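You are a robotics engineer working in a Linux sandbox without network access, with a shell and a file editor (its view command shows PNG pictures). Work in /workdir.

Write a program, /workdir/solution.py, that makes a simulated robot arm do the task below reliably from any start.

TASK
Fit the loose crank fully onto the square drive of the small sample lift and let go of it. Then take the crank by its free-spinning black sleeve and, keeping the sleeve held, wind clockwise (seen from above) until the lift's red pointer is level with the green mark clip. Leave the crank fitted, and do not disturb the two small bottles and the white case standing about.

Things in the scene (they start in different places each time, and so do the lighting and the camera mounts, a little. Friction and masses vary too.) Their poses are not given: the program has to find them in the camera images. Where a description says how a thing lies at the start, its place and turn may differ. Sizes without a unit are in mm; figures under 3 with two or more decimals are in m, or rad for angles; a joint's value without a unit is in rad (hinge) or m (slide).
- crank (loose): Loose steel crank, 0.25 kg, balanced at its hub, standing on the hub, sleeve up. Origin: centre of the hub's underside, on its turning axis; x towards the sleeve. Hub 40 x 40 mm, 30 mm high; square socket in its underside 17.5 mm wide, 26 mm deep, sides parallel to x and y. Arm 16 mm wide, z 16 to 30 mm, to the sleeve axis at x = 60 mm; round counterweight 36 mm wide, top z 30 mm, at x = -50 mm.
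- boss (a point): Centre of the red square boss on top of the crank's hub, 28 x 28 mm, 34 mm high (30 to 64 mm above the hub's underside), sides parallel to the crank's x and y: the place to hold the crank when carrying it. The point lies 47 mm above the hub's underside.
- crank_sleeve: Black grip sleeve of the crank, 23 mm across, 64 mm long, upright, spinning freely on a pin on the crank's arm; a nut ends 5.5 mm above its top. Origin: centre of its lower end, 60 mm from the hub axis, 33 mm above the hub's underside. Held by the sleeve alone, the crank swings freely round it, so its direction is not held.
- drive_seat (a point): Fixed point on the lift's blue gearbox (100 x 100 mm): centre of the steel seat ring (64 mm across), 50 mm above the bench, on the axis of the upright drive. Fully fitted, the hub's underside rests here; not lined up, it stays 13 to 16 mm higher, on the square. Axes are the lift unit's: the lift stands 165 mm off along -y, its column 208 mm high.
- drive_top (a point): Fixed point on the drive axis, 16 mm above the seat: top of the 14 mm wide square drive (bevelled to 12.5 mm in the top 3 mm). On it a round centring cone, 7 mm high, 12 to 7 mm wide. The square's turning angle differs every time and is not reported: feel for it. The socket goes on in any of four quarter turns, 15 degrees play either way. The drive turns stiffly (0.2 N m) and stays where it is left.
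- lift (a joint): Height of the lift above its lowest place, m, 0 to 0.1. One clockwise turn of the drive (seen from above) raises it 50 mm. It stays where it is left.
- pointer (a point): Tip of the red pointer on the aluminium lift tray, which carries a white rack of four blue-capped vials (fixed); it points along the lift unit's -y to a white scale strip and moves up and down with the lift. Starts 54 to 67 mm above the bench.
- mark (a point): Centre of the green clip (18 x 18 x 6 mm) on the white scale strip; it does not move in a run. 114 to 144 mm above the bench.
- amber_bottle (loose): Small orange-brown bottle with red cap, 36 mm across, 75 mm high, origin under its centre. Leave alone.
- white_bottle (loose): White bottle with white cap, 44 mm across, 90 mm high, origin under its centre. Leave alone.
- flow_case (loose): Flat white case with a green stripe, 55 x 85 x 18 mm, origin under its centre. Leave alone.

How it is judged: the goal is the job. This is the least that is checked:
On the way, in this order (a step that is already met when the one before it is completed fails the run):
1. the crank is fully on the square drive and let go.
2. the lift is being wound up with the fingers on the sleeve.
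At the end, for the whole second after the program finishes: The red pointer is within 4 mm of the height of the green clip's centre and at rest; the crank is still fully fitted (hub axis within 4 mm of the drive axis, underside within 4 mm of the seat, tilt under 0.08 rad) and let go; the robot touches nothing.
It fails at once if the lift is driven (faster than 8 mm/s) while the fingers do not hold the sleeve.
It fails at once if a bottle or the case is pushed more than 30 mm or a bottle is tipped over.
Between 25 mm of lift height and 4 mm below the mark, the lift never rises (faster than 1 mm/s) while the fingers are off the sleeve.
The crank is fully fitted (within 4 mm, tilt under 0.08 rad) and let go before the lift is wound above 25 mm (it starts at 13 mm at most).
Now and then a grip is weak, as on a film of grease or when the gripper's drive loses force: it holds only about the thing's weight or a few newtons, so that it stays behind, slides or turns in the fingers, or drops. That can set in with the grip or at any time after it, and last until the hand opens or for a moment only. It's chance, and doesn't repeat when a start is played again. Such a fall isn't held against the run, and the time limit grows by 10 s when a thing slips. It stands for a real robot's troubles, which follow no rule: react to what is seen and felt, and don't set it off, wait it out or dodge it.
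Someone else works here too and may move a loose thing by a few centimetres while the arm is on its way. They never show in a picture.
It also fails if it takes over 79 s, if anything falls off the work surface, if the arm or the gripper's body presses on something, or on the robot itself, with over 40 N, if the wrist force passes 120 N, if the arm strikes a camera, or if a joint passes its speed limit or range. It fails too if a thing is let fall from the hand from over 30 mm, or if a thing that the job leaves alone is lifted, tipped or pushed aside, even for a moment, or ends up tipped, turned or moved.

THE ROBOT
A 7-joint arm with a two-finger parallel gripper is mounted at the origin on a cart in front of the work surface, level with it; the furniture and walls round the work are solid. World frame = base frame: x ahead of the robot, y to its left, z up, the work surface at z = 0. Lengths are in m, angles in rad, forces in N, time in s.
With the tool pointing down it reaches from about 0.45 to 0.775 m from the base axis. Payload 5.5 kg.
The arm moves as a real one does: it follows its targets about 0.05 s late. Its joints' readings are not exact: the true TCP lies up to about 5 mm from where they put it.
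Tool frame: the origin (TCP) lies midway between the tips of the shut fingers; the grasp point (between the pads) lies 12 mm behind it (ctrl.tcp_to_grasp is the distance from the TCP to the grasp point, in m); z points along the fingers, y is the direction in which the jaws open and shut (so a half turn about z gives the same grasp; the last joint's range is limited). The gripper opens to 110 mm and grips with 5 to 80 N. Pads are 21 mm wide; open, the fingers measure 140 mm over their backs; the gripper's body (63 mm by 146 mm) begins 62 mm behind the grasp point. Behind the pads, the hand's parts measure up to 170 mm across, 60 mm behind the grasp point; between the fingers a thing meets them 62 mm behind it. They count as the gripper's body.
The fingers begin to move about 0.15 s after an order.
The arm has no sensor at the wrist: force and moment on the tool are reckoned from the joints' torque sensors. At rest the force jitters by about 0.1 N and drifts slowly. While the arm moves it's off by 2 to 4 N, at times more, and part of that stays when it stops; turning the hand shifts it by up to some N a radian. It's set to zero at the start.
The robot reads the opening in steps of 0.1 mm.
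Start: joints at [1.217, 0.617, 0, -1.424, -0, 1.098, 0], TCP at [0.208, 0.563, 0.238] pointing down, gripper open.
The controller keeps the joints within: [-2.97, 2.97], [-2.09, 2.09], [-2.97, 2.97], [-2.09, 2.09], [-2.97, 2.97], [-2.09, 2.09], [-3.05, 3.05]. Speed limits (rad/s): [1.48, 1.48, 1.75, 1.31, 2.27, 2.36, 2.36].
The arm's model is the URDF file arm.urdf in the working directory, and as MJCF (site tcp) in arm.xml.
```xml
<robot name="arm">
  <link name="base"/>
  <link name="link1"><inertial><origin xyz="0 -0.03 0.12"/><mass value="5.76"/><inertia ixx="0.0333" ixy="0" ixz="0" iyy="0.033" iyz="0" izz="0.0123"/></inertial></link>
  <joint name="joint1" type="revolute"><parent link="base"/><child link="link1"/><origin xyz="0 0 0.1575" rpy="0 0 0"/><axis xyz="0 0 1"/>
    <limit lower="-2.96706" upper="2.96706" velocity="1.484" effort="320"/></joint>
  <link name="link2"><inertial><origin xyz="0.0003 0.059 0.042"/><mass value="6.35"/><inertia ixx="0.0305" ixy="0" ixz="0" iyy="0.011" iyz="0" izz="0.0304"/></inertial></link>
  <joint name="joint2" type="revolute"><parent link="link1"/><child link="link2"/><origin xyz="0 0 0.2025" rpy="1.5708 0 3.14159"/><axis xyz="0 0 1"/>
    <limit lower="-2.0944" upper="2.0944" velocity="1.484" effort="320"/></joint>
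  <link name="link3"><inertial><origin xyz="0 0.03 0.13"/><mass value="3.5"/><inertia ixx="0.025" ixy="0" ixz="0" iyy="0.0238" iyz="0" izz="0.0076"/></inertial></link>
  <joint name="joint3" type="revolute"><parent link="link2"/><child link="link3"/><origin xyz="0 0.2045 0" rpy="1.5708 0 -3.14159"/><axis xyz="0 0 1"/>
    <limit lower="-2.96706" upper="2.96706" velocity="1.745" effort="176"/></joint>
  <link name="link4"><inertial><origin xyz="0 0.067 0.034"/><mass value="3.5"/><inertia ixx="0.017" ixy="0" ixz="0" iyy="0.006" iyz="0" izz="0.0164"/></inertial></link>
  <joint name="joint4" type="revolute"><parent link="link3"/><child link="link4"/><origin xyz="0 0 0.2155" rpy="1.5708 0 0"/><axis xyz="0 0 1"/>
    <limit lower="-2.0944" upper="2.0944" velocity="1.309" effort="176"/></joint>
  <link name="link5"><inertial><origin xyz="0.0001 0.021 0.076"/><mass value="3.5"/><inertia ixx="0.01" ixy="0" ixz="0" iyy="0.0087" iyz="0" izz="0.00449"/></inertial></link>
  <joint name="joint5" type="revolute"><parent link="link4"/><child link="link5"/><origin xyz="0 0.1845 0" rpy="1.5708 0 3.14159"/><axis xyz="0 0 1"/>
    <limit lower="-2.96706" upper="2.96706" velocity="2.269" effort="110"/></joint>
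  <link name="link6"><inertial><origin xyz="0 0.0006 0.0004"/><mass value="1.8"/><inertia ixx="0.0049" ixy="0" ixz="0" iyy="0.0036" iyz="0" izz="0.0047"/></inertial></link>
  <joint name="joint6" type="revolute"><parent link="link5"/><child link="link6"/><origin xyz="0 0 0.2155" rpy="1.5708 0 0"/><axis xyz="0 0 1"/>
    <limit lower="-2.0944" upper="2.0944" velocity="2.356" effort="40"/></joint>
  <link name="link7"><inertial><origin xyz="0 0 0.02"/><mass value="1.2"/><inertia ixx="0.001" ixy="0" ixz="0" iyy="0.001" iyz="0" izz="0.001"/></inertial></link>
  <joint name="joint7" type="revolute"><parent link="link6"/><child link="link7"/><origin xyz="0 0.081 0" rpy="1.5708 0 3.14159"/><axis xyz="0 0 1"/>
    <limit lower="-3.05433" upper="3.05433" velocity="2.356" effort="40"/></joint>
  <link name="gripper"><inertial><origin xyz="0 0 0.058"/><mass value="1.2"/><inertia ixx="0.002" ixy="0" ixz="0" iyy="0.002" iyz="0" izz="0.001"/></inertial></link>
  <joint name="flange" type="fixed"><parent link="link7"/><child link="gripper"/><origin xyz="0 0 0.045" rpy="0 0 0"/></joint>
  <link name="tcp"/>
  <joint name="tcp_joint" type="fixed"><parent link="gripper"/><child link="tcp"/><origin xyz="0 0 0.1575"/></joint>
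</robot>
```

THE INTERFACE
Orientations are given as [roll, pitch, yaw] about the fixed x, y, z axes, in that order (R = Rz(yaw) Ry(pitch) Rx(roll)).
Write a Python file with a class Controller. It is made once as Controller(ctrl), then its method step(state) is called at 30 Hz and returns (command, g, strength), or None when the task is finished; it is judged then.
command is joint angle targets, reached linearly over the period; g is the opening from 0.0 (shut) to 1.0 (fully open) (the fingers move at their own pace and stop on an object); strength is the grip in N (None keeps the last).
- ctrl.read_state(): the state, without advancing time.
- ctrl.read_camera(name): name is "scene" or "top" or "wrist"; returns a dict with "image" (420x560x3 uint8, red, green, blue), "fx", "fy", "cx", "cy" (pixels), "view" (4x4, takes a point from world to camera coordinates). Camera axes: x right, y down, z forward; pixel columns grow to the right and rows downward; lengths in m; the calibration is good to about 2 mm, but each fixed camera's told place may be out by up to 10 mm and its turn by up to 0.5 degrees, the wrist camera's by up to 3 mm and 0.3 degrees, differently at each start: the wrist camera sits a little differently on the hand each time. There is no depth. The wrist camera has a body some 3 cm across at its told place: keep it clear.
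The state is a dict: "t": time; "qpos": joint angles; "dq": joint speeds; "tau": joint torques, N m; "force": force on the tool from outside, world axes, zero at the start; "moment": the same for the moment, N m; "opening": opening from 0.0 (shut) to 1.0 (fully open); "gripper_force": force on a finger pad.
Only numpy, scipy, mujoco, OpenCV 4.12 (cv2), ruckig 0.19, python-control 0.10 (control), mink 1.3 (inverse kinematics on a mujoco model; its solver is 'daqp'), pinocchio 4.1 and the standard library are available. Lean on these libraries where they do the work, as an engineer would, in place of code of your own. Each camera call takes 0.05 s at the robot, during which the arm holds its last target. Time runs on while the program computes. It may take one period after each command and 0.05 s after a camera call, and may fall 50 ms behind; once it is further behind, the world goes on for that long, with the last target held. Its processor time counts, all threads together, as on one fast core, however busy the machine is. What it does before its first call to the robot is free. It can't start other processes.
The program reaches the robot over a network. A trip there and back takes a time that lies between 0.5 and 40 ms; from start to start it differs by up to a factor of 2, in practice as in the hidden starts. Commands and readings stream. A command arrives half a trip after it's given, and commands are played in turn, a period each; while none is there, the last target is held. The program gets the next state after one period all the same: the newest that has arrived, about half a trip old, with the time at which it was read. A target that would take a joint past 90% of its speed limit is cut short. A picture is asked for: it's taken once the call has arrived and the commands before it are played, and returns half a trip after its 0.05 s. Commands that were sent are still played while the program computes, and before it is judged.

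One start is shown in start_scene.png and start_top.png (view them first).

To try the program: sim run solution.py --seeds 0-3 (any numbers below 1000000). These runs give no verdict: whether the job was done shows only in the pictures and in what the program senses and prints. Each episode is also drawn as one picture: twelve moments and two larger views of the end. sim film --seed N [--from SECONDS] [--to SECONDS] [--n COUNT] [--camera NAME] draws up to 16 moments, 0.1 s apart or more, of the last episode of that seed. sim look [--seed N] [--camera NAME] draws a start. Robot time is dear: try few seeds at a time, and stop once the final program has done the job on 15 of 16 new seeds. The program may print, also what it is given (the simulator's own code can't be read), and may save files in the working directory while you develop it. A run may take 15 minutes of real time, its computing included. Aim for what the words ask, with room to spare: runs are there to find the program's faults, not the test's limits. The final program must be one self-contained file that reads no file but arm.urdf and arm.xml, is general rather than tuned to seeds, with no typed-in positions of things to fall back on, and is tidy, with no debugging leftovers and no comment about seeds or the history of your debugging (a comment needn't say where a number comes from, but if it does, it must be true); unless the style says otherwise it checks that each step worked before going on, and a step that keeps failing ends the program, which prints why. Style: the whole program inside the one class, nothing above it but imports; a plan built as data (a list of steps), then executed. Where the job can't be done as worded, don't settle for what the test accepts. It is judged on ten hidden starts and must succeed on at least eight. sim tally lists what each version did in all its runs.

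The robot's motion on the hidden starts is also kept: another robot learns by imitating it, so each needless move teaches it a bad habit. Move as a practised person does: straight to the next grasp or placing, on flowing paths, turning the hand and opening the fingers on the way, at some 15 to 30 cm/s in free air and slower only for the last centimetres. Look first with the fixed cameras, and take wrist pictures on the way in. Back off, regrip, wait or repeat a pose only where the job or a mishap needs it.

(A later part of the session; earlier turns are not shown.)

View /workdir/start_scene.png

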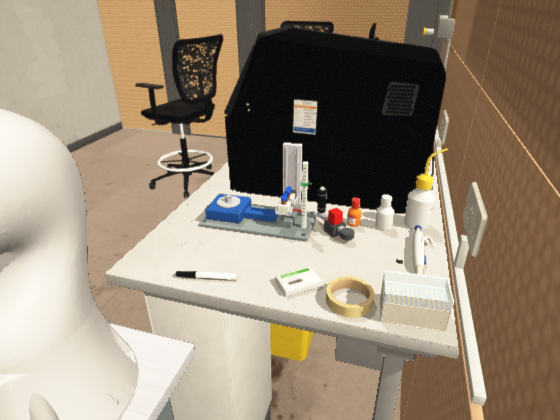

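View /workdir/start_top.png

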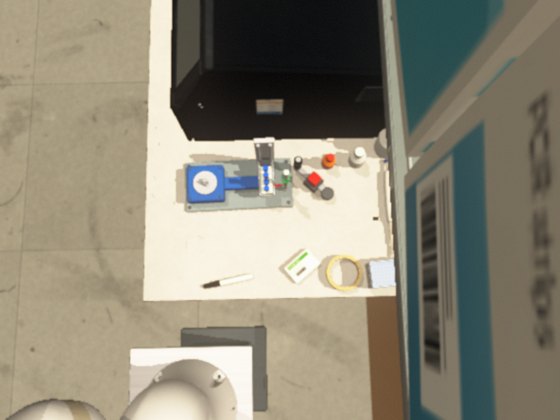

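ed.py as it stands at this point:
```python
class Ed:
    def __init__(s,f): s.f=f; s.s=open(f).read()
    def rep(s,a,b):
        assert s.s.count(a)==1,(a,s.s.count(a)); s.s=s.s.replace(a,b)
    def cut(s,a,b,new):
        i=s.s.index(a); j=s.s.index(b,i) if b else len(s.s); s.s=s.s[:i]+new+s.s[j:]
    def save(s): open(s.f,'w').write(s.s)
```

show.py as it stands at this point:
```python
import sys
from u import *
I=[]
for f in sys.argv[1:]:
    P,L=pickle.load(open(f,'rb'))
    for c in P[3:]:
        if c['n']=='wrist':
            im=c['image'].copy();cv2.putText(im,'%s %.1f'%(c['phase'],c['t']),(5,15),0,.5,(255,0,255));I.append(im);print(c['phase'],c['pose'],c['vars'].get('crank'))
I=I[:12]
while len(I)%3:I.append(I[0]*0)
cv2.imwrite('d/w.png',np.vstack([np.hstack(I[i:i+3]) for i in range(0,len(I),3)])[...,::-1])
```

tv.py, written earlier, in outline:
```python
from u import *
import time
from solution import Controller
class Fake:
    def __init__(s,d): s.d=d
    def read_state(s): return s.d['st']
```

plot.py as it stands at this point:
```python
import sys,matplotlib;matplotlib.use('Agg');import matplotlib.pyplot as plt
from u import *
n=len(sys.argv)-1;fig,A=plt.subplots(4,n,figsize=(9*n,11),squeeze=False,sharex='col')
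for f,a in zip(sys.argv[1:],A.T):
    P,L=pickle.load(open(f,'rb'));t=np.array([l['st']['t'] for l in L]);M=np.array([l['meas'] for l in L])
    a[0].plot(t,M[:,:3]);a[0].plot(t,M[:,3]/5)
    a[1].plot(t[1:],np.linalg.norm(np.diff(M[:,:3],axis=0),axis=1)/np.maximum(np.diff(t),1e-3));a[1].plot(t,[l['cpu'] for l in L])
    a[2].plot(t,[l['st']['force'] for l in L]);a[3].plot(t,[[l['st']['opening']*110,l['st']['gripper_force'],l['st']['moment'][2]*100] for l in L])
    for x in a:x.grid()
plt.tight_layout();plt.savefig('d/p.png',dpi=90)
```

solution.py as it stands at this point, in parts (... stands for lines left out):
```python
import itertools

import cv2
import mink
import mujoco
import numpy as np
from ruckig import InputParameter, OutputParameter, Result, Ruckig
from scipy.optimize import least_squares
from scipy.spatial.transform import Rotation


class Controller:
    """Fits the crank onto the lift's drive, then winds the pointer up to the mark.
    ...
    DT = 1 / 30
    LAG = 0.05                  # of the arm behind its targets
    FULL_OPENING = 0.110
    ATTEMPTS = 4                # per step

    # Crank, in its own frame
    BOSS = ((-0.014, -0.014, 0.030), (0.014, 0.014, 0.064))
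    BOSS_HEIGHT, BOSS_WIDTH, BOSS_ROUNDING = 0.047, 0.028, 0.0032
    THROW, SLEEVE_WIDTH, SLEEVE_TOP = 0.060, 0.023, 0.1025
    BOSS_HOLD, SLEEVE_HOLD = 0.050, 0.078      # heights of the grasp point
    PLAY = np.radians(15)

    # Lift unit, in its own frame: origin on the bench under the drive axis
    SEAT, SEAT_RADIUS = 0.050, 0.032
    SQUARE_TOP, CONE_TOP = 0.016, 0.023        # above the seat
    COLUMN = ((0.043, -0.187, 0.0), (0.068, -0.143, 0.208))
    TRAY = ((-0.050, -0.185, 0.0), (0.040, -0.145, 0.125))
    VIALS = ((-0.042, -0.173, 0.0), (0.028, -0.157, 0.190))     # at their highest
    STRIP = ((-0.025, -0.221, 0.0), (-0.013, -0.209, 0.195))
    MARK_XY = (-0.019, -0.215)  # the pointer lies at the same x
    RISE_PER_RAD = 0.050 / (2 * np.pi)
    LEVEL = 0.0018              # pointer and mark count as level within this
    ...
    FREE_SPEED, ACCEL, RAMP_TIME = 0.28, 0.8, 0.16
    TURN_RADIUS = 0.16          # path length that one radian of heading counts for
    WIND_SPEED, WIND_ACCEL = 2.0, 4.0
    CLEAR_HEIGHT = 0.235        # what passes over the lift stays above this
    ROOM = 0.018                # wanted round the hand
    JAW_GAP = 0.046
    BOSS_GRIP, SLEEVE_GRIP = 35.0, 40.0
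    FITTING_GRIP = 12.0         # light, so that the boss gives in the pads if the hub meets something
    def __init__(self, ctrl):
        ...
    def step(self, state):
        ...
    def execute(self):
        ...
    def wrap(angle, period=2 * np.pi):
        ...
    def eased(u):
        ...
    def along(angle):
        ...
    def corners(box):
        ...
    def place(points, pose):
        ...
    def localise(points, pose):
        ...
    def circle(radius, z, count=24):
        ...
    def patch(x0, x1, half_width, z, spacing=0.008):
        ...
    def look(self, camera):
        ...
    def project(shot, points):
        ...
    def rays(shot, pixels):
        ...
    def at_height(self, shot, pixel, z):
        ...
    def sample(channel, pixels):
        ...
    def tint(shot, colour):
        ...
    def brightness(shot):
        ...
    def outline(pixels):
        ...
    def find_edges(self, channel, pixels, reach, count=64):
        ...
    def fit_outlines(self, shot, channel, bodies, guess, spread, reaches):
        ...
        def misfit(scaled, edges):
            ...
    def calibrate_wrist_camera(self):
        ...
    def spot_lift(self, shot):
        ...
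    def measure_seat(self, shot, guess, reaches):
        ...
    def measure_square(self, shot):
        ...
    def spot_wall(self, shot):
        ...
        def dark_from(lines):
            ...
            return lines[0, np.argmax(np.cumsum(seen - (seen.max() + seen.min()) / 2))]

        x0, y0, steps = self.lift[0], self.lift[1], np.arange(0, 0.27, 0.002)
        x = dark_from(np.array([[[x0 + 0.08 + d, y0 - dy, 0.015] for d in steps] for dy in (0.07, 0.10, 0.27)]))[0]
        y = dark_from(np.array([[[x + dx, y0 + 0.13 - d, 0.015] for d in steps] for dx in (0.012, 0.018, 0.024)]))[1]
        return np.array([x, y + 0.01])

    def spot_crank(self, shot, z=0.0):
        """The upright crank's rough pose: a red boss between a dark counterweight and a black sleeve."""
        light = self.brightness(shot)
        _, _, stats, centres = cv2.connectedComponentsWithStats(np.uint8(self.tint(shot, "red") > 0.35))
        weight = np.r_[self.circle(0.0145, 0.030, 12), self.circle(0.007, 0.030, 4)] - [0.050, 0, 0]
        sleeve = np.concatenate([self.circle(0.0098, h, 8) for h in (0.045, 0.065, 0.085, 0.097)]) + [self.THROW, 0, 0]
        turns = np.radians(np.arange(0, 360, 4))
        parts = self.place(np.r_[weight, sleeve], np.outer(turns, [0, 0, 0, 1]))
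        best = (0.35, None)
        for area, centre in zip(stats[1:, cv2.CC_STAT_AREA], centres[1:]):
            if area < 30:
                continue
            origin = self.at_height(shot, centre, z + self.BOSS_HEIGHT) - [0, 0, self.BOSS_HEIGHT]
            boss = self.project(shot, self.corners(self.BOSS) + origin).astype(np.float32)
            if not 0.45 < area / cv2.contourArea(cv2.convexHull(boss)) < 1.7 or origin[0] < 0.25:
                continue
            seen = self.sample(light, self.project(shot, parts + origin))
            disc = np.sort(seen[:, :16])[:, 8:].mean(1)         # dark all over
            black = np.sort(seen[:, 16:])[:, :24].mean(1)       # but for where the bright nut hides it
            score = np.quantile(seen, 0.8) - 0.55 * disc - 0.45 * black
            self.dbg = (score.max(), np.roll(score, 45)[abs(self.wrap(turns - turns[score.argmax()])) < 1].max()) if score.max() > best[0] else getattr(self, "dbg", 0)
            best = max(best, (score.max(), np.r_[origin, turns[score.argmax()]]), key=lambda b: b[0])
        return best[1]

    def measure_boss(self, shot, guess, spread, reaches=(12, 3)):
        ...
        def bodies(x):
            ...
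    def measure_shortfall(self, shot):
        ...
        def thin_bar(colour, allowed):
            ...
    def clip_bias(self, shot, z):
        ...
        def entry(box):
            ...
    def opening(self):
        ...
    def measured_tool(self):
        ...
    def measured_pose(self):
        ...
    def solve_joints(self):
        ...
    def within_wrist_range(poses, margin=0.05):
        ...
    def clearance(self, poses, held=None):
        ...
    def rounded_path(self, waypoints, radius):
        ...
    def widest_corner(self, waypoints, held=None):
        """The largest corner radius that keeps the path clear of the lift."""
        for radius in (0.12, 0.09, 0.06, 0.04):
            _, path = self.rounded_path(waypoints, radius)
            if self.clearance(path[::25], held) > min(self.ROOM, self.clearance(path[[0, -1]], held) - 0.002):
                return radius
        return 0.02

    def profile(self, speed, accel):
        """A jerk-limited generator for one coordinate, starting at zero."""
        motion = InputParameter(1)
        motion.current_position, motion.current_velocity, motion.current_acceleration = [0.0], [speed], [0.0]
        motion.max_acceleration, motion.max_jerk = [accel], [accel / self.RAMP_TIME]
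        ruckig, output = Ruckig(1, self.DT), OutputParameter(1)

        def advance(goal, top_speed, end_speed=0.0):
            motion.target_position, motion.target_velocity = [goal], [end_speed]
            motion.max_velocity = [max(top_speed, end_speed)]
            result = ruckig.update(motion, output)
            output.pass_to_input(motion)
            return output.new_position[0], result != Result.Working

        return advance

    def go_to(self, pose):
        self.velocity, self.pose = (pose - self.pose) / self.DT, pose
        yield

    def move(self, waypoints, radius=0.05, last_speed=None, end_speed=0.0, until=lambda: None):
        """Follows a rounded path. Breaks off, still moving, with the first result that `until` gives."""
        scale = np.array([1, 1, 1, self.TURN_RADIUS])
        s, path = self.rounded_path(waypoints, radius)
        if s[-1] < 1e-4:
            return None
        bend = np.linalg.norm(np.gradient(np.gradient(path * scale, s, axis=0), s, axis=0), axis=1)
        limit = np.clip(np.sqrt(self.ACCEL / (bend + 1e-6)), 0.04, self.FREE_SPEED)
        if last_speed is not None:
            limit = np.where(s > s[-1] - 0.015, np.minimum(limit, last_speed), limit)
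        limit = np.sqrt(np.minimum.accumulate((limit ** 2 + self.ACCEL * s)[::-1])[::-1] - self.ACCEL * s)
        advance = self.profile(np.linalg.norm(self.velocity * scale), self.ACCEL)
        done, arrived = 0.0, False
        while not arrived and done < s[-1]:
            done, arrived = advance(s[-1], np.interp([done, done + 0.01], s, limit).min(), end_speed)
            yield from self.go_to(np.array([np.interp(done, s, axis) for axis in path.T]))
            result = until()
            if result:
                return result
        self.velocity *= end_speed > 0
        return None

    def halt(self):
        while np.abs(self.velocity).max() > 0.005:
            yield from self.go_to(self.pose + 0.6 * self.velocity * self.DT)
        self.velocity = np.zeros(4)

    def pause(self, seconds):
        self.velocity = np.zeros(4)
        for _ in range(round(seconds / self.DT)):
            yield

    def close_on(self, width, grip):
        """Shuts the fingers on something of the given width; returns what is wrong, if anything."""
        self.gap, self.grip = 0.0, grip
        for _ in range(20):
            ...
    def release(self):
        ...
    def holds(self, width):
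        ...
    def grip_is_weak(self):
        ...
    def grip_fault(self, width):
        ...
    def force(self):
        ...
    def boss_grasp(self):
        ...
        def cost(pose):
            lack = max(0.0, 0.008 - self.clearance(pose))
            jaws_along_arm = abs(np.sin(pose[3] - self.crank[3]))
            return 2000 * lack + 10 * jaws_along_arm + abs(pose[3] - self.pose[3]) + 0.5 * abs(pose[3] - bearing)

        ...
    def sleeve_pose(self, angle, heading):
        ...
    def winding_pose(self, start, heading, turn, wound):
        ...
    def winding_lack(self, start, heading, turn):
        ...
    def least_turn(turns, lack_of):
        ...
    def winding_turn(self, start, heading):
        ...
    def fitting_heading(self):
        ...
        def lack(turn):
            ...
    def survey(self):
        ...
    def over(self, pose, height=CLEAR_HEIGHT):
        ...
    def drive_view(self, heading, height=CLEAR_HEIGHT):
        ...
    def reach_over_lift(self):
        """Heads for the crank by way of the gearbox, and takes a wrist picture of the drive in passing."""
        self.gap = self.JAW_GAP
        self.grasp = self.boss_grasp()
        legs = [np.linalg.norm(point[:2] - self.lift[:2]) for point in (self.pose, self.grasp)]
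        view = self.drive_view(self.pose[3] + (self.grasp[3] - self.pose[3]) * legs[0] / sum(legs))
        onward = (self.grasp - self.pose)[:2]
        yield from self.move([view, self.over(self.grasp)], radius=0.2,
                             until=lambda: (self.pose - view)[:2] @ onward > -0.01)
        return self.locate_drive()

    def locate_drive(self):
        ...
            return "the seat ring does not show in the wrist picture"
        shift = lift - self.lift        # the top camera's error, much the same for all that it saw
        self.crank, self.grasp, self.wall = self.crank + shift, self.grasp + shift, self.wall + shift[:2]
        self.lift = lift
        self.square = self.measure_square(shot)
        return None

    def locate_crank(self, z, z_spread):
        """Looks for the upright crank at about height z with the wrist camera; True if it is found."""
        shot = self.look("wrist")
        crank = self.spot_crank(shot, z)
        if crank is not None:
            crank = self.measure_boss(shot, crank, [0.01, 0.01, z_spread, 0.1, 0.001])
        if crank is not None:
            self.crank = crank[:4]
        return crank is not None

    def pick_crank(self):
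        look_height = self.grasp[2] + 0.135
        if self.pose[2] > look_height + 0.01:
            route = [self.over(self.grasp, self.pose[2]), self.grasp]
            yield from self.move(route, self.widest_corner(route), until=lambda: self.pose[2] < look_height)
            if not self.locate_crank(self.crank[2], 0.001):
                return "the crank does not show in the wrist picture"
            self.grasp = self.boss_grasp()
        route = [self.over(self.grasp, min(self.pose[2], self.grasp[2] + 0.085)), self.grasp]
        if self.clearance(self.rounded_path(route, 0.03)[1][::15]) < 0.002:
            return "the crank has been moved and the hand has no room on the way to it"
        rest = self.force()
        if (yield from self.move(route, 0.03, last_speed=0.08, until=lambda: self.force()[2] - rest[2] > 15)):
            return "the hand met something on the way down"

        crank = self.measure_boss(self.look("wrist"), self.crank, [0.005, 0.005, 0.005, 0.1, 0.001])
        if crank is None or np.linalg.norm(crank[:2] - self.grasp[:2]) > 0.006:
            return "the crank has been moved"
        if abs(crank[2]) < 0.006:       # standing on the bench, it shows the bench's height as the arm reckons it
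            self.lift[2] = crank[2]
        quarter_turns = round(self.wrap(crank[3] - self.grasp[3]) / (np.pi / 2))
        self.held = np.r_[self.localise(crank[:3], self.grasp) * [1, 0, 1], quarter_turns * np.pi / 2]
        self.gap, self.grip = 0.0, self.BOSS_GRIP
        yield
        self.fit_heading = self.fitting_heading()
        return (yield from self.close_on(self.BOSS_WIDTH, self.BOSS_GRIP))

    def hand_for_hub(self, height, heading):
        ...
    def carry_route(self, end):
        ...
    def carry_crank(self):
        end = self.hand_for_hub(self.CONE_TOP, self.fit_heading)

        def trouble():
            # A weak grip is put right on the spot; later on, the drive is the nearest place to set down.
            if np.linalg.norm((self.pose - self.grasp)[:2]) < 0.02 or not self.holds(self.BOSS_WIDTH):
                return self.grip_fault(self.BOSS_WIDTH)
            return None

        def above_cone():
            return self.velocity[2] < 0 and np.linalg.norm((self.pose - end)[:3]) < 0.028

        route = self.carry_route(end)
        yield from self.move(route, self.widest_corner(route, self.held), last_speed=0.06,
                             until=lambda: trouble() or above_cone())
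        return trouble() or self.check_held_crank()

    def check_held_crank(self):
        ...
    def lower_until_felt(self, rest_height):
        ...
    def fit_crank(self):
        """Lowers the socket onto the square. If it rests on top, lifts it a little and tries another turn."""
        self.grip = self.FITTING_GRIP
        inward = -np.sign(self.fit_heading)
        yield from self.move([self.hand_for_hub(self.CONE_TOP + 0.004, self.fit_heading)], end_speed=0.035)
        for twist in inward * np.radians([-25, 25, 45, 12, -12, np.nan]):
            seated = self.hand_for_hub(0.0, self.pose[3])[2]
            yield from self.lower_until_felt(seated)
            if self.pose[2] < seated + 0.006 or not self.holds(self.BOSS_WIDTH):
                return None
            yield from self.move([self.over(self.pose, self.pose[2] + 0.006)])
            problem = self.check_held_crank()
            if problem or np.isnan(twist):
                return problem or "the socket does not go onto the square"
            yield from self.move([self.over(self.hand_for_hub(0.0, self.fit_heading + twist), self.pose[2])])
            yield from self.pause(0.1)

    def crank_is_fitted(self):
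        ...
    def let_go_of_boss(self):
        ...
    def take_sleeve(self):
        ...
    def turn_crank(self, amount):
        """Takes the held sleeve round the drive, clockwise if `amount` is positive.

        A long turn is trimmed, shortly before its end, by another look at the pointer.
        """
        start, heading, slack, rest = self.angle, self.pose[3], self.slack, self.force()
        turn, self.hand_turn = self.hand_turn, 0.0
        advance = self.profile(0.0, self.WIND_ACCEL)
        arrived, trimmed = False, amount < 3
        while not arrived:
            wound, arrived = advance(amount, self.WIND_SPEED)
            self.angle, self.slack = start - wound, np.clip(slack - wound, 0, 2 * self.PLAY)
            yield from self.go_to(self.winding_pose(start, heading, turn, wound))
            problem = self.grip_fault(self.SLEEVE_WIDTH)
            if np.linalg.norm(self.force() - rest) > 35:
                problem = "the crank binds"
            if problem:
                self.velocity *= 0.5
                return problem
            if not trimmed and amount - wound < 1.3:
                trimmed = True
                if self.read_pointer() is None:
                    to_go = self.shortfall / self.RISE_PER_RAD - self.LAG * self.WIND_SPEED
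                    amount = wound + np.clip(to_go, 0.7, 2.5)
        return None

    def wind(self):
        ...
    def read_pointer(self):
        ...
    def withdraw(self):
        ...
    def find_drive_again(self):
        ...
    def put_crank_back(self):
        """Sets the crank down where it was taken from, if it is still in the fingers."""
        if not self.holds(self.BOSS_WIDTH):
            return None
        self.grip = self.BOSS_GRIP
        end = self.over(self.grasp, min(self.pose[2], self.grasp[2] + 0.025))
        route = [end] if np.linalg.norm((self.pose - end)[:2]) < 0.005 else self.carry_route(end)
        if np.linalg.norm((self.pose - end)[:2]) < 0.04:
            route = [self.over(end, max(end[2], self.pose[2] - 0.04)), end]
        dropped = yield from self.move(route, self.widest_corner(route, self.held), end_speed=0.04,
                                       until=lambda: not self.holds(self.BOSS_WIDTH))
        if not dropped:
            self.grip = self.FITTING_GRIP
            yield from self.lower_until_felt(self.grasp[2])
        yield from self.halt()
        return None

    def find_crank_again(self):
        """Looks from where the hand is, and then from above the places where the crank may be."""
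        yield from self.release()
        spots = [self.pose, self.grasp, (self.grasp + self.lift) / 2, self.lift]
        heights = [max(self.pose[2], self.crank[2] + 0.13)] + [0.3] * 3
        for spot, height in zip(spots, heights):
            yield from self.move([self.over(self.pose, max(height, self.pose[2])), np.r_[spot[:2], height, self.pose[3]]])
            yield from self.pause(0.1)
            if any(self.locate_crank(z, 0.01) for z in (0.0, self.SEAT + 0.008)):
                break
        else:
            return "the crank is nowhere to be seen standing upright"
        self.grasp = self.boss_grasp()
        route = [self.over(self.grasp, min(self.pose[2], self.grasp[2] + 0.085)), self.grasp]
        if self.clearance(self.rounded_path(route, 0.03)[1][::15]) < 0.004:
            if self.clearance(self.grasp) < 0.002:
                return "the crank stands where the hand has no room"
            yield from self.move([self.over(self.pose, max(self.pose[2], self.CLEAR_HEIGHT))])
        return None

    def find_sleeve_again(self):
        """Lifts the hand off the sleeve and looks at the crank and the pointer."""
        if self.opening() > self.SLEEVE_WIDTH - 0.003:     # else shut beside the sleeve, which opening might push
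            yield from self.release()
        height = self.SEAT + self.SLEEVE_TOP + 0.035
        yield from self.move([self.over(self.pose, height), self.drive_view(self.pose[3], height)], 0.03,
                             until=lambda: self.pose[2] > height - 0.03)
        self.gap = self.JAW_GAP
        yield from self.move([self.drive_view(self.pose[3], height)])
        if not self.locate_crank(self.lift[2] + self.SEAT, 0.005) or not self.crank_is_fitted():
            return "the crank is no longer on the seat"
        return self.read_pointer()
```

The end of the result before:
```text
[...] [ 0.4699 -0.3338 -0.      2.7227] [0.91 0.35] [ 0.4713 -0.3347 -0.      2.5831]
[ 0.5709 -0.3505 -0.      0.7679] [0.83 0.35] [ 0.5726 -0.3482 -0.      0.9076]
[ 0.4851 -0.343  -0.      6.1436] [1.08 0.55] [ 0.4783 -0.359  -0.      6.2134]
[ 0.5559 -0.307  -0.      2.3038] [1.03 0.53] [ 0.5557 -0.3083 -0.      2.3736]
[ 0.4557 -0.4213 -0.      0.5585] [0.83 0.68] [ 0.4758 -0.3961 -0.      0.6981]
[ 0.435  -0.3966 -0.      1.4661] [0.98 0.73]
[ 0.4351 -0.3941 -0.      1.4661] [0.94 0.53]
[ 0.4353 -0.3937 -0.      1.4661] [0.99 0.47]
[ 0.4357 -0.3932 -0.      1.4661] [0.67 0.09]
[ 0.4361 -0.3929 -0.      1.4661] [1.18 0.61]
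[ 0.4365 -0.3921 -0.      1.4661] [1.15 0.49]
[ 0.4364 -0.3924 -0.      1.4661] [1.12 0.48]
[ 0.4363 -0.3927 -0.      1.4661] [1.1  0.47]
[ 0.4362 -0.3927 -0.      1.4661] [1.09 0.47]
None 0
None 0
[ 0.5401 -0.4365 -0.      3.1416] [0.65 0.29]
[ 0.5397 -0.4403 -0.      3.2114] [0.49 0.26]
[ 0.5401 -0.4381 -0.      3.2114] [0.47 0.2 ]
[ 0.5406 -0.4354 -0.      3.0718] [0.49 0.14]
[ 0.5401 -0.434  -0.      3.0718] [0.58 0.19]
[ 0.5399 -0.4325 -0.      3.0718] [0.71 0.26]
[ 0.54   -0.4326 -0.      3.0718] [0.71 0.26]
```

```bash
cd /workdir; python - <<'E'
from ed import Ed
e=Ed('solution.py');rep=e.rep
e.cut("            self.dbg = ","            best = max(best, (score.max()","")
rep("best = (0.35, None)","best = (0.25, None)")
rep("def spot_crank(self, shot, z=0.0):","def spot_crank(self, shot, z=0.0, likely_turn=None):")
rep("- 0.45 * black\n","- 0.45 * black\n            if likely_turn is not None:\n                score -= 0.1 * (1 - np.cos(turns - likely_turn))\n")
e.cut("    def locate_crank","    def pick_crank",'''    def locate_crank(self, heights, z_spread, likely_turn=None):
        """Looks with the wrist camera for the crank, upright at about one of the heights; True if found."""
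        shot = self.look("wrist")
        for z in heights:
            crank = self.spot_crank(shot, z, likely_turn)
            if crank is not None:
                crank = self.measure_boss(shot, crank, [0.01, 0.01, z_spread, 0.1, 0.001])
            if crank is not None and abs(crank[2] - z) < 0.02:
                self.crank = crank[:4]
                return True
        return False

''')
rep("self.locate_crank(self.crank[2], 0.001)","self.locate_crank([self.crank[2]], 0.001, self.crank[3])")
rep("any(self.locate_crank(z, 0.01) for z in (0.0, self.SEAT + 0.008))","self.locate_crank([0.005, self.SEAT + 0.008], 0.01)")
rep("self.locate_crank(self.lift[2] + self.SEAT, 0.005)","self.locate_crank([self.lift[2] + self.SEAT], 0.005)")
e.save()
E
python mkdev.py && sim run dev.py --seeds 9 | grep -v drawn;  sim run dev.py --seeds 14-20 | grep -v drawn
```

```text
seed 9: ran (17.65 s, 0.06 s of it while the program computed)
  peaks (forces smoothed over 0.04 s; joint_speed as a share of its limit): {'wrist_N': 22.03, 'joint_speed': 0.73}; upsets: ['crank was moved 22 mm at 4.0 s']
  printed:
    16.3 s: done, pointer +0.6 mm from the mark.
    d/r2350_4959.pkl survey@0.0 [51.7] reach@0.0 pick@2.8 carry@5.6 fit@8.3 let go@9.6 {tw 0 [ 0.3  1.1 49.6]} take sleeve@9.9 wind@11.0 [10.8] [-0.6] withdraw@15.2 lift [0.582 0.039 0.001 0.017] sq 87 wall [0.71  0.021] h 2.57
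    {'reach': 4, 'pick': 12, 'carry': 8, 'fit': 4, 'let go': 24, 'take sleeve': 4, 'wind': 14, 'withdraw': 11} maxcpu 0.065 minroom 0.017 weak []
1 run
seed 14: ran (18.48 s)
  peaks (forces smoothed over 0.04 s; joint_speed as a share of its limit): {'wrist_N': 22.78, 'joint_speed': 0.48}
  printed:
    17.2 s: done, pointer +0.3 mm from the mark.
    d/r2063_5164.pkl survey@0.0 [68.0] reach@0.0 pick@2.6 carry@5.5 fit@8.0 let go@9.4 {tw 0 [ 0.6  0.3 49.5]} take sleeve@9.7 wind@10.8 [12.4] [-0.3] withdraw@16.1 lift [0.54  0.033 0.002 0.18 ] sq 39 wall [0.71  0.025] h 1.31
    {'reach': 4, 'pick': 12, 'carry': 7, 'fit': 5, 'let go': 25, 'take sleeve': 3, 'wind': 13, 'withdraw': 11} maxcpu 0.079 minroom 0.004 weak []
seed 15: ran (22.02 s)
  peaks (forces smoothed over 0.04 s; joint_speed as a share of its limit): {'wrist_N': 24.54, 'joint_speed': 0.39}
  printed:
    6.4 s: 'pick' failed: the jaws are 39.0 mm apart, not 28
    20.7 s: done, pointer +0.6 mm from the mark.
    d/r2328_4912.pkl survey@0.0 [56.9] reach@0.0 pick@2.8 find crank@6.4 pick@7.3 carry@8.7 fit@11.9 let go@13.6 {tw 0 [ 0.8  0.2 49.9]} take sleeve@13.8 wind@15.0 [12.1] [-0.6] withdraw@19.6 lift [ 0.569 -0.004  0.001 -0.227] sq 18 wall [0.709 0.024] h 2.51
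    {'reach': 4, 'pick': 13, 'find crank': 4, 'carry': 6, 'fit': 5, 'let go': 28, 'take sleeve': 5, 'wind': 17, 'withdraw': 17} maxcpu 0.125 minroom 0.009 weak []
seed 16: ran (18.2 s)
  peaks (forces smoothed over 0.04 s; joint_speed as a share of its limit): {'wrist_N': 21.91, 'joint_speed': 0.56}; upsets: ['crank was moved 20 mm at 3.8 s']
  printed:
    16.9 s: done, pointer +0.2 mm from the mark.
    d/r2138_4927.pkl survey@0.0 [51.9] reach@0.0 pick@3.2 carry@5.8 fit@8.3 let go@10.1 {tw 0 [ 0.2  0.1 49.4]} take sleeve@10.3 wind@11.5 [12.4] [-0.2] withdraw@15.8 lift [ 0.552 -0.086  0.002 -0.082] sq 24 wall [0.708 0.02 ] h 1.57
    {'reach': 4, 'pick': 13, 'carry': 6, 'fit': 3, 'let go': 25, 'take sleeve': 6, 'wind': 14, 'withdraw': 11} maxcpu 0.049 minroom 0.005 weak []
seed 17: ran (18.72 s)
  peaks (forces smoothed over 0.04 s; joint_speed as a share of its limit): {'wrist_N': 23.76, 'joint_speed': 0.43}
  printed:
    17.4 s: done, pointer +0.1 mm from the mark.
    d/r1958_4862.pkl survey@0.0 [58.6] reach@0.0 pick@2.7 carry@5.7 fit@8.5 let go@10.2 {tw 0 [ 0.1  0.2 49.7]} take sleeve@10.4 wind@11.6 [13.1] [-0.1] withdraw@16.4 lift [ 0.522  0.025  0.001 -0.01 ] sq 9 wall [0.708 0.023] h 1.73
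    {'reach': 4, 'pick': 12, 'carry': 5, 'fit': 3, 'let go': 28, 'take sleeve': 3, 'wind': 15, 'withdraw': 4} maxcpu 0.061 minroom 0.026 weak []
seed 18: ran (19.63 s)
  peaks (forces smoothed over 0.04 s; joint_speed as a share of its limit): {'wrist_N': 20.64, 'joint_speed': 0.4}; upsets: ['crank was moved 35 mm at 4.2 s']
  printed:
    18.3 s: done, pointer +0.5 mm from the mark.
    d/r2259_4928.pkl survey@0.0 [67.8] reach@0.0 pick@2.6 carry@5.8 fit@8.7 let go@10.4 {tw 0 [-0.4  2.  49.5]} take sleeve@10.7 wind@11.8 [14.2] [-0.5] withdraw@17.3 lift [0.533 0.049 0.002 0.017] sq 48 wall [0.709 0.021] h 2.41
    {'reach': 4, 'pick': 9, 'carry': 7, 'fit': 5, 'let go': 24, 'take sleeve': 6, 'wind': 16, 'withdraw': 7} maxcpu 0.046 minroom 0.021 weak []
seed 19: ran (19.59 s)
  peaks (forces smoothed over 0.04 s; joint_speed as a share of its limit): {'wrist_N': 20.2, 'joint_speed': 0.45}
  printed:
    18.3 s: done, pointer +0.4 mm from the mark.
    d/r1992_5183.pkl survey@0.0 [76.1] reach@0.0 pick@3.0 carry@6.0 fit@8.8 let go@10.1 {tw 0 [ 0.4  0.3 49.4]} take sleeve@10.3 wind@11.5 [11.7] [-0.4] withdraw@17.2 lift [ 0.547 -0.059  0.002  0.221] sq 72 wall [0.709 0.023] h 1.26
    {'reach': 4, 'pick': 12, 'carry': 8, 'fit': 7, 'let go': 21, 'take sleeve': 3, 'wind': 14, 'withdraw': 13} maxcpu 0.034 minroom 0.018 weak []
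seed 20: ran (18.37 s)
  peaks (forces smoothed over 0.04 s; joint_speed as a share of its limit): {'wrist_N': 21.33, 'joint_speed': 0.7}; upsets: ['crank was moved 26 mm at 3.4 s']
  printed:
    17.1 s: done, pointer -0.2 mm from the mark.
    d/r2308_5043.pkl survey@0.0 [56.3] reach@0.0 pick@3.0 carry@5.6 fit@8.4 let go@10.0 {tw 0 [-0.4 -0.7 50.6]} take sleeve@10.2 wind@11.4 [12.6] [0.2] withdraw@16.0 lift [ 0.58  -0.06   0.001  0.008] sq 51 wall [0.708 0.022] h -2.88
    {'reach': 6, 'pick': 14, 'carry': 10, 'fit': 8, 'let go': 26, 'take sleeve': 7, 'wind': 15, 'withdraw': 14} maxcpu 0.100 minroom 0.013 weak []
7 run
```

```bash
cd /workdir; python show.py d/r2328_4912.pkl; cat > tr.py <<'E'
from tv import *
import sys
for f in sys.argv[1:]:
    P,L=pickle.load(open(f,'rb'));C=Controller(Fake(pickle.load(open('d/g16582346.pkl','rb'))));C.lift=P[-1]['vars']['lift'];C.wall=np.array([.71,.022])
    r=[C.clearance(l['meas']) for l in L];i=np.argmin(r);print(f,r[i],L[i]['phase'],L[i]['st']['t'],L[i]['meas'],C.localise(L[i]['meas'][:3],C.lift))
E
python tr.py d/r2063*.pkl d/r2138*.pkl d/r2328*.pkl; python plot.py d/r2328*.pkl d/r2308*.pkl
```

View /workdir/d/w.png

View /workdir/d/p.png

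```text
reach [ 0.5098 -0.0057  0.2352  0.2123] [ 0.4961 -0.3571 -0.      2.7925]
pick [ 0.4955 -0.3592  0.1677 -0.338 ] [ 0.4947 -0.3665 -0.      2.7925]
pick [ 0.4893 -0.364   0.0289 -0.3453] [ 0.4893 -0.364  -0.0086  2.7962]
find crank [ 0.4893 -0.364   0.1214 -0.3453] [ 0.4893 -0.364  -0.0086  2.7962]
pick [ 0.4904 -0.3641  0.0372 -0.3457] [ 0.4904 -0.3641 -0.0003  2.7959]
carry [ 0.5691 -0.0047  0.136   1.885 ] [ 0.4904 -0.3641 -0.0003  2.7959]
let go [ 0.5691 -0.0047  0.0858  1.885 ] [ 0.5688 -0.0036  0.0508  5.0265]
d/r2063_5164.pkl 0.0043449620927893395 carry 5.85 [ 0.5901 -0.2651  0.0531  0.5252] [-0.0041 -0.3019  0.0515]
d/r2138_4927.pkl 0.006586715987238145 pick 5.0167 [ 0.6219 -0.386   0.0865  2.0016] [ 0.0941 -0.2936  0.0849]
d/r2328_4912.pkl 0.010695399780119463 wind 17.9667 [ 0.6293 -0.0103  0.1169  2.5136] [0.0605 0.0071 0.1161]
```

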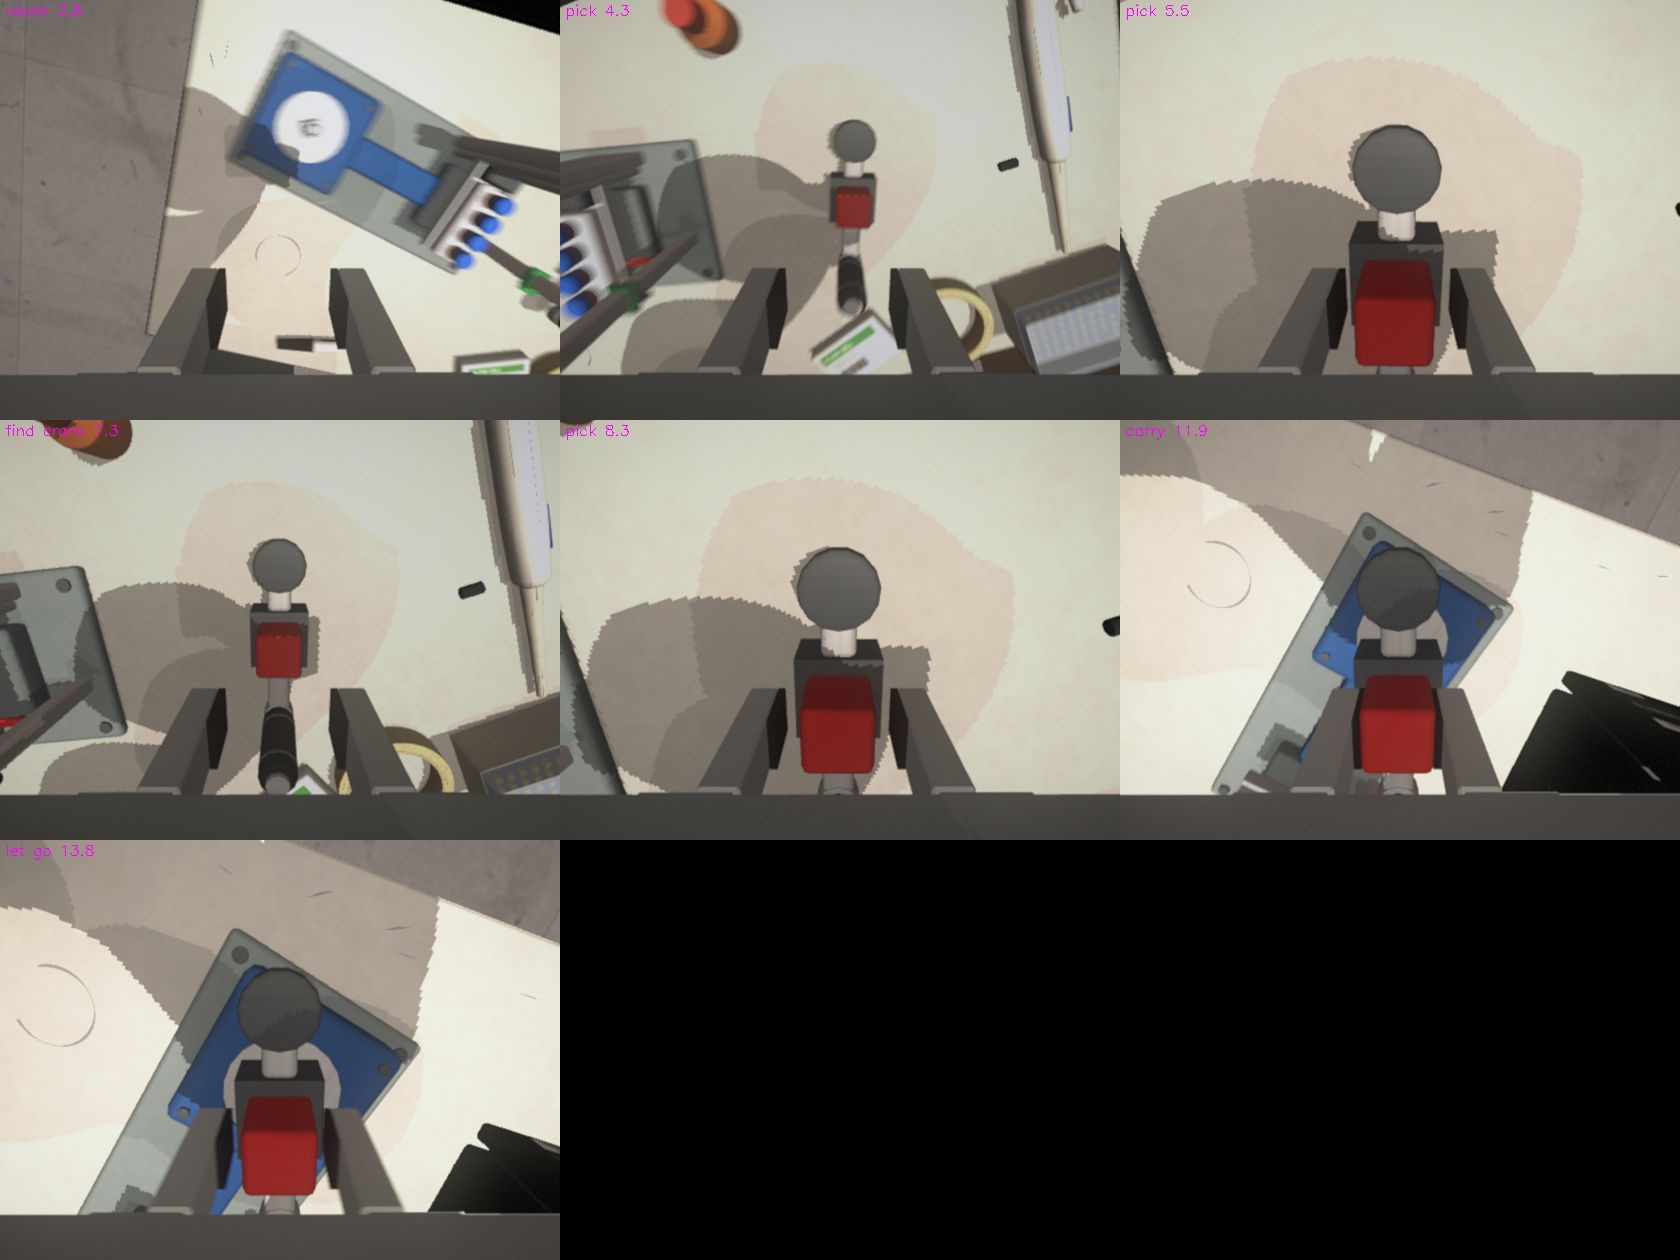

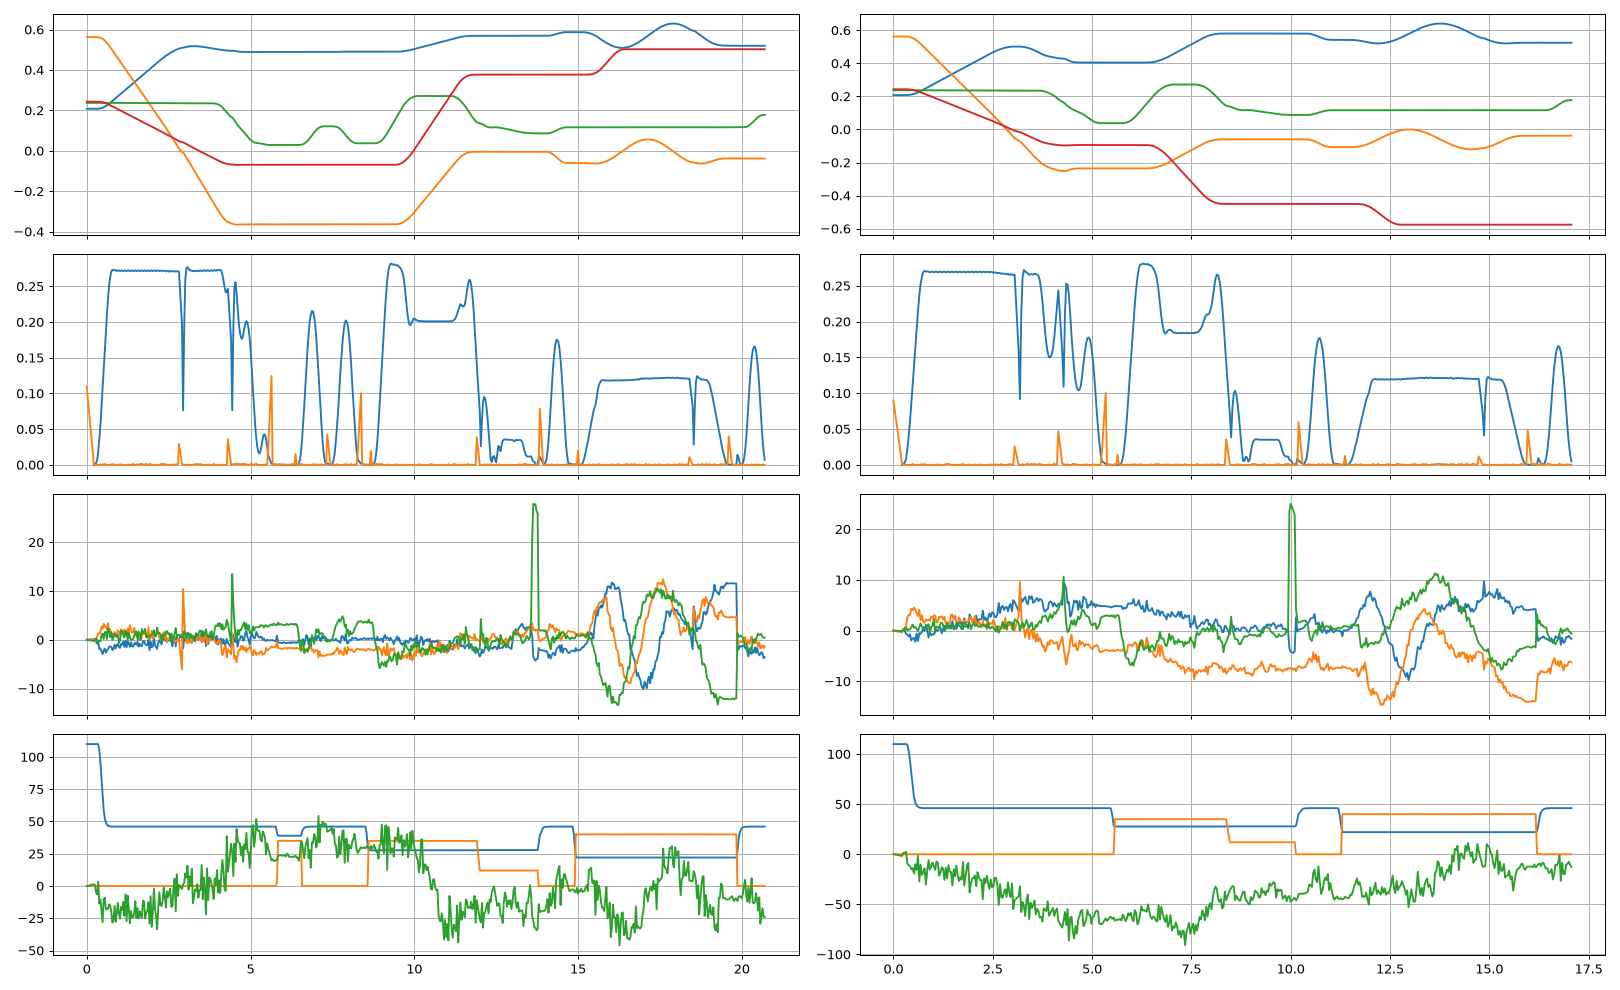

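```bash
cd /workdir; python - <<'E'
from ed import Ed
e=Ed('solution.py');rep=e.rep;cut=e.cut
rep("from ruckig import InputParameter, OutputParameter, Result, Ruckig","from ruckig import ControlInterface, InputParameter, Ruckig, Trajectory")
cut("    def profile(self","    def halt(self)",'''    def profile(self, speed, accel):
        """A jerk-limited generator for one coordinate that starts at zero and rises."""
        ruckig, motion, trajectory = Ruckig(1), InputParameter(1), Trajectory(1)
        motion.current_position, motion.current_velocity, motion.current_acceleration = [0.0], [speed], [0.0]
        motion.max_velocity, motion.max_acceleration, motion.max_jerk = [10.0], [accel], [accel / self.RAMP_TIME]

        def advance(goal, cruise, stop=True):
            """One period at the cruising speed or, if that is slower, of stopping at the goal."""
            options = []
            for interface, target in [(ControlInterface.Velocity, cruise), (ControlInterface.Position, 0.0)][:1 + stop]:
                motion.control_interface, motion.target_position, motion.target_velocity = interface, [goal], [target]
                ruckig.calculate(motion, trajectory)
                options.append(trajectory.at_time(self.DT))
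            state = min(options, key=lambda option: option[1][0])
            motion.current_position, motion.current_velocity, motion.current_acceleration = state
            return min(state[0][0], goal), state[0][0] > goal - 2e-5

        return advance

    def go_to(self, pose):
        self.velocity, self.pose = (pose - self.pose) / self.DT, pose
        yield

    def move(self, waypoints, radius=0.05, slow=None, stop=True, until=lambda: None):
        """Follows a rounded path, keeping to the speed slow[1] where it passes the pose slow[0].

        Breaks off, still moving, with the first result that `until` gives.
        """
        scale = np.array([1, 1, 1, self.TURN_RADIUS])
        s, path = self.rounded_path(waypoints, radius)
        if s[-1] < 1e-4:
            return None
        bend = np.linalg.norm(np.gradient(np.gradient(path * scale, s, axis=0), s, axis=0), axis=1)
        limit = np.clip(np.sqrt(self.ACCEL / (bend + 1e-6)), 0.05, self.FREE_SPEED)
        if slow is not None:
            there = abs(s - s[np.linalg.norm((path - slow[0])[:, :3], axis=1).argmin()]) < 0.15 * slow[1]
            limit[there] = np.minimum(limit[there], slow[1])
        limit = np.sqrt(np.minimum.accumulate((limit ** 2 + self.ACCEL * s)[::-1])[::-1] - self.ACCEL * s)
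        advance = self.profile(np.linalg.norm(self.velocity * scale), self.ACCEL)
        done, arrived = 0.0, False
        while not arrived:
            ahead = done + 0.7 * self.RAMP_TIME * np.linalg.norm(self.velocity * scale)
            done, arrived = advance(s[-1], np.interp([done, ahead], s, limit).min(), stop)
            yield from self.go_to(np.array([np.interp(done, s, axis) for axis in path.T]))
            result = until()
            if result:
                return result
        self.velocity *= not stop
        return None

''')
rep("radius=0.2,\n                             until","radius=0.2, slow=(view, 0.15),\n                             until")
rep("self.locate_crank([self.crank[2]], 0.001, self.crank[3])","self.locate_crank([self.crank[2]], 0.0, self.crank[3])")
rep("[0.01, 0.01, z_spread, 0.1, 0.001]","[0.01, 0.01, z_spread, 0.1, 0.0]")
rep("            yield from self.move(route, self.widest_corner(route), until=lambda: self.pose[2] < look_height)","            yield from self.move(route, self.widest_corner(route), slow=(self.over(self.grasp, look_height), 0.17),\n                                 until=lambda: self.pose[2] < look_height)")
rep("self.move(route, 0.03, last_speed=0.08, until=lambda: self.force()[2] - rest[2] > 15)","self.move(route, 0.03, slow=(self.grasp, 0.09), until=lambda: self.force()[2] - rest[2] > 18)")
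cut('''        crank = self.measure_boss(self.look("wrist"), self.crank, [0.005, 0.005, 0.005, 0.1, 0.001])''',"        self.gap, self.grip = 0.0, self.BOSS_GRIP",'''        crank = self.measure_boss(self.look("wrist"), self.crank, [0.005, 0.005, 0.005, 0.1, 0.0], (20, 6, 3))
        if crank is None or np.linalg.norm(crank[:2] - self.grasp[:2]) > 0.007:
            return "the crank has been moved"
        if abs(crank[2]) < 0.006:       # standing on the bench, it shows the bench's height as the arm reckons it
            self.lift[2] = crank[2]
        if np.linalg.norm((crank[:4] - self.crank)[:3]) > 0.004:
            self.grasp[:3] += (crank[:4] - self.crank)[:3]
            yield from self.move([self.grasp])
        self.crank = crank[:4]
        quarter_turns = round(self.wrap(crank[3] - self.grasp[3]) / (np.pi / 2))
        self.held = np.r_[self.localise(crank[:3], self.grasp) * [1, 0, 1], quarter_turns * np.pi / 2]
''')
rep("last_speed=0.06,\n","slow=(end, 0.08),\n")
rep("        yield from self.move([self.hand_for_hub(self.CONE_TOP + 0.004, self.fit_heading)], end_speed=0.035)","        above = self.hand_for_hub(self.CONE_TOP + 0.003, self.fit_heading)\n        yield from self.move([above], slow=(above, 0.035), stop=False)")
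rep("self.widest_corner(route, self.held), end_speed=0.04,","self.widest_corner(route, self.held), slow=(end, 0.035), stop=False,")
rep("0.008 - self.clearance(pose))","0.012 - self.clearance(pose))")
rep('''            wound, arrived = advance(amount, self.WIND_SPEED)
''','''            wound, arrived = advance(abs(amount), self.WIND_SPEED)
            wound *= np.sign(amount)
''')
rep("PLAY = np.radians(15)","PLAY = np.radians(20)       # either way: the socket's play and the give of the grip")
e.save()
E
cat > tm.py <<'E'
from tv import *
import matplotlib;matplotlib.use('Agg');import matplotlib.pyplot as plt
C=Controller(Fake(pickle.load(open('d/g16582346.pkl','rb'))));list(C.survey())
V=[]
def run(g):
    for _ in g: V.append(np.linalg.norm(C.velocity[:3]))
g=C.boss_grasp();v=C.drive_view(1.)
run(C.move([v,C.over(g)],.2,slow=(v,.15),until=lambda:C.pose[1]<v[1]))
run(C.move([C.over(g),g],.09,slow=(C.over(g,.17),.17),until=lambda:C.pose[2]<.17));g=g+[.01,.02,0,.1]
run(C.move([C.over(g,.12),g],.03,slow=(g,.09)));e=np.r_[C.lift[:2],.11,0]
run(C.move([C.over(g,.27),C.over(e,.27),e],.12,slow=(e,.08),until=lambda:np.linalg.norm((C.pose-e)[:3])<.028))
run(C.move([e+[.001,0,.003,0]],slow=(e,.035),stop=False));C.velocity*=0
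run(C.move([e+[.06,0,.03,0]]));run(C.move([C.pose+[0,0,.006,0]]))
plt.plot(np.arange(len(V))/30,V,'.-');plt.savefig('d/p.png')
E
python tm.py
```

View /workdir/d/p.png

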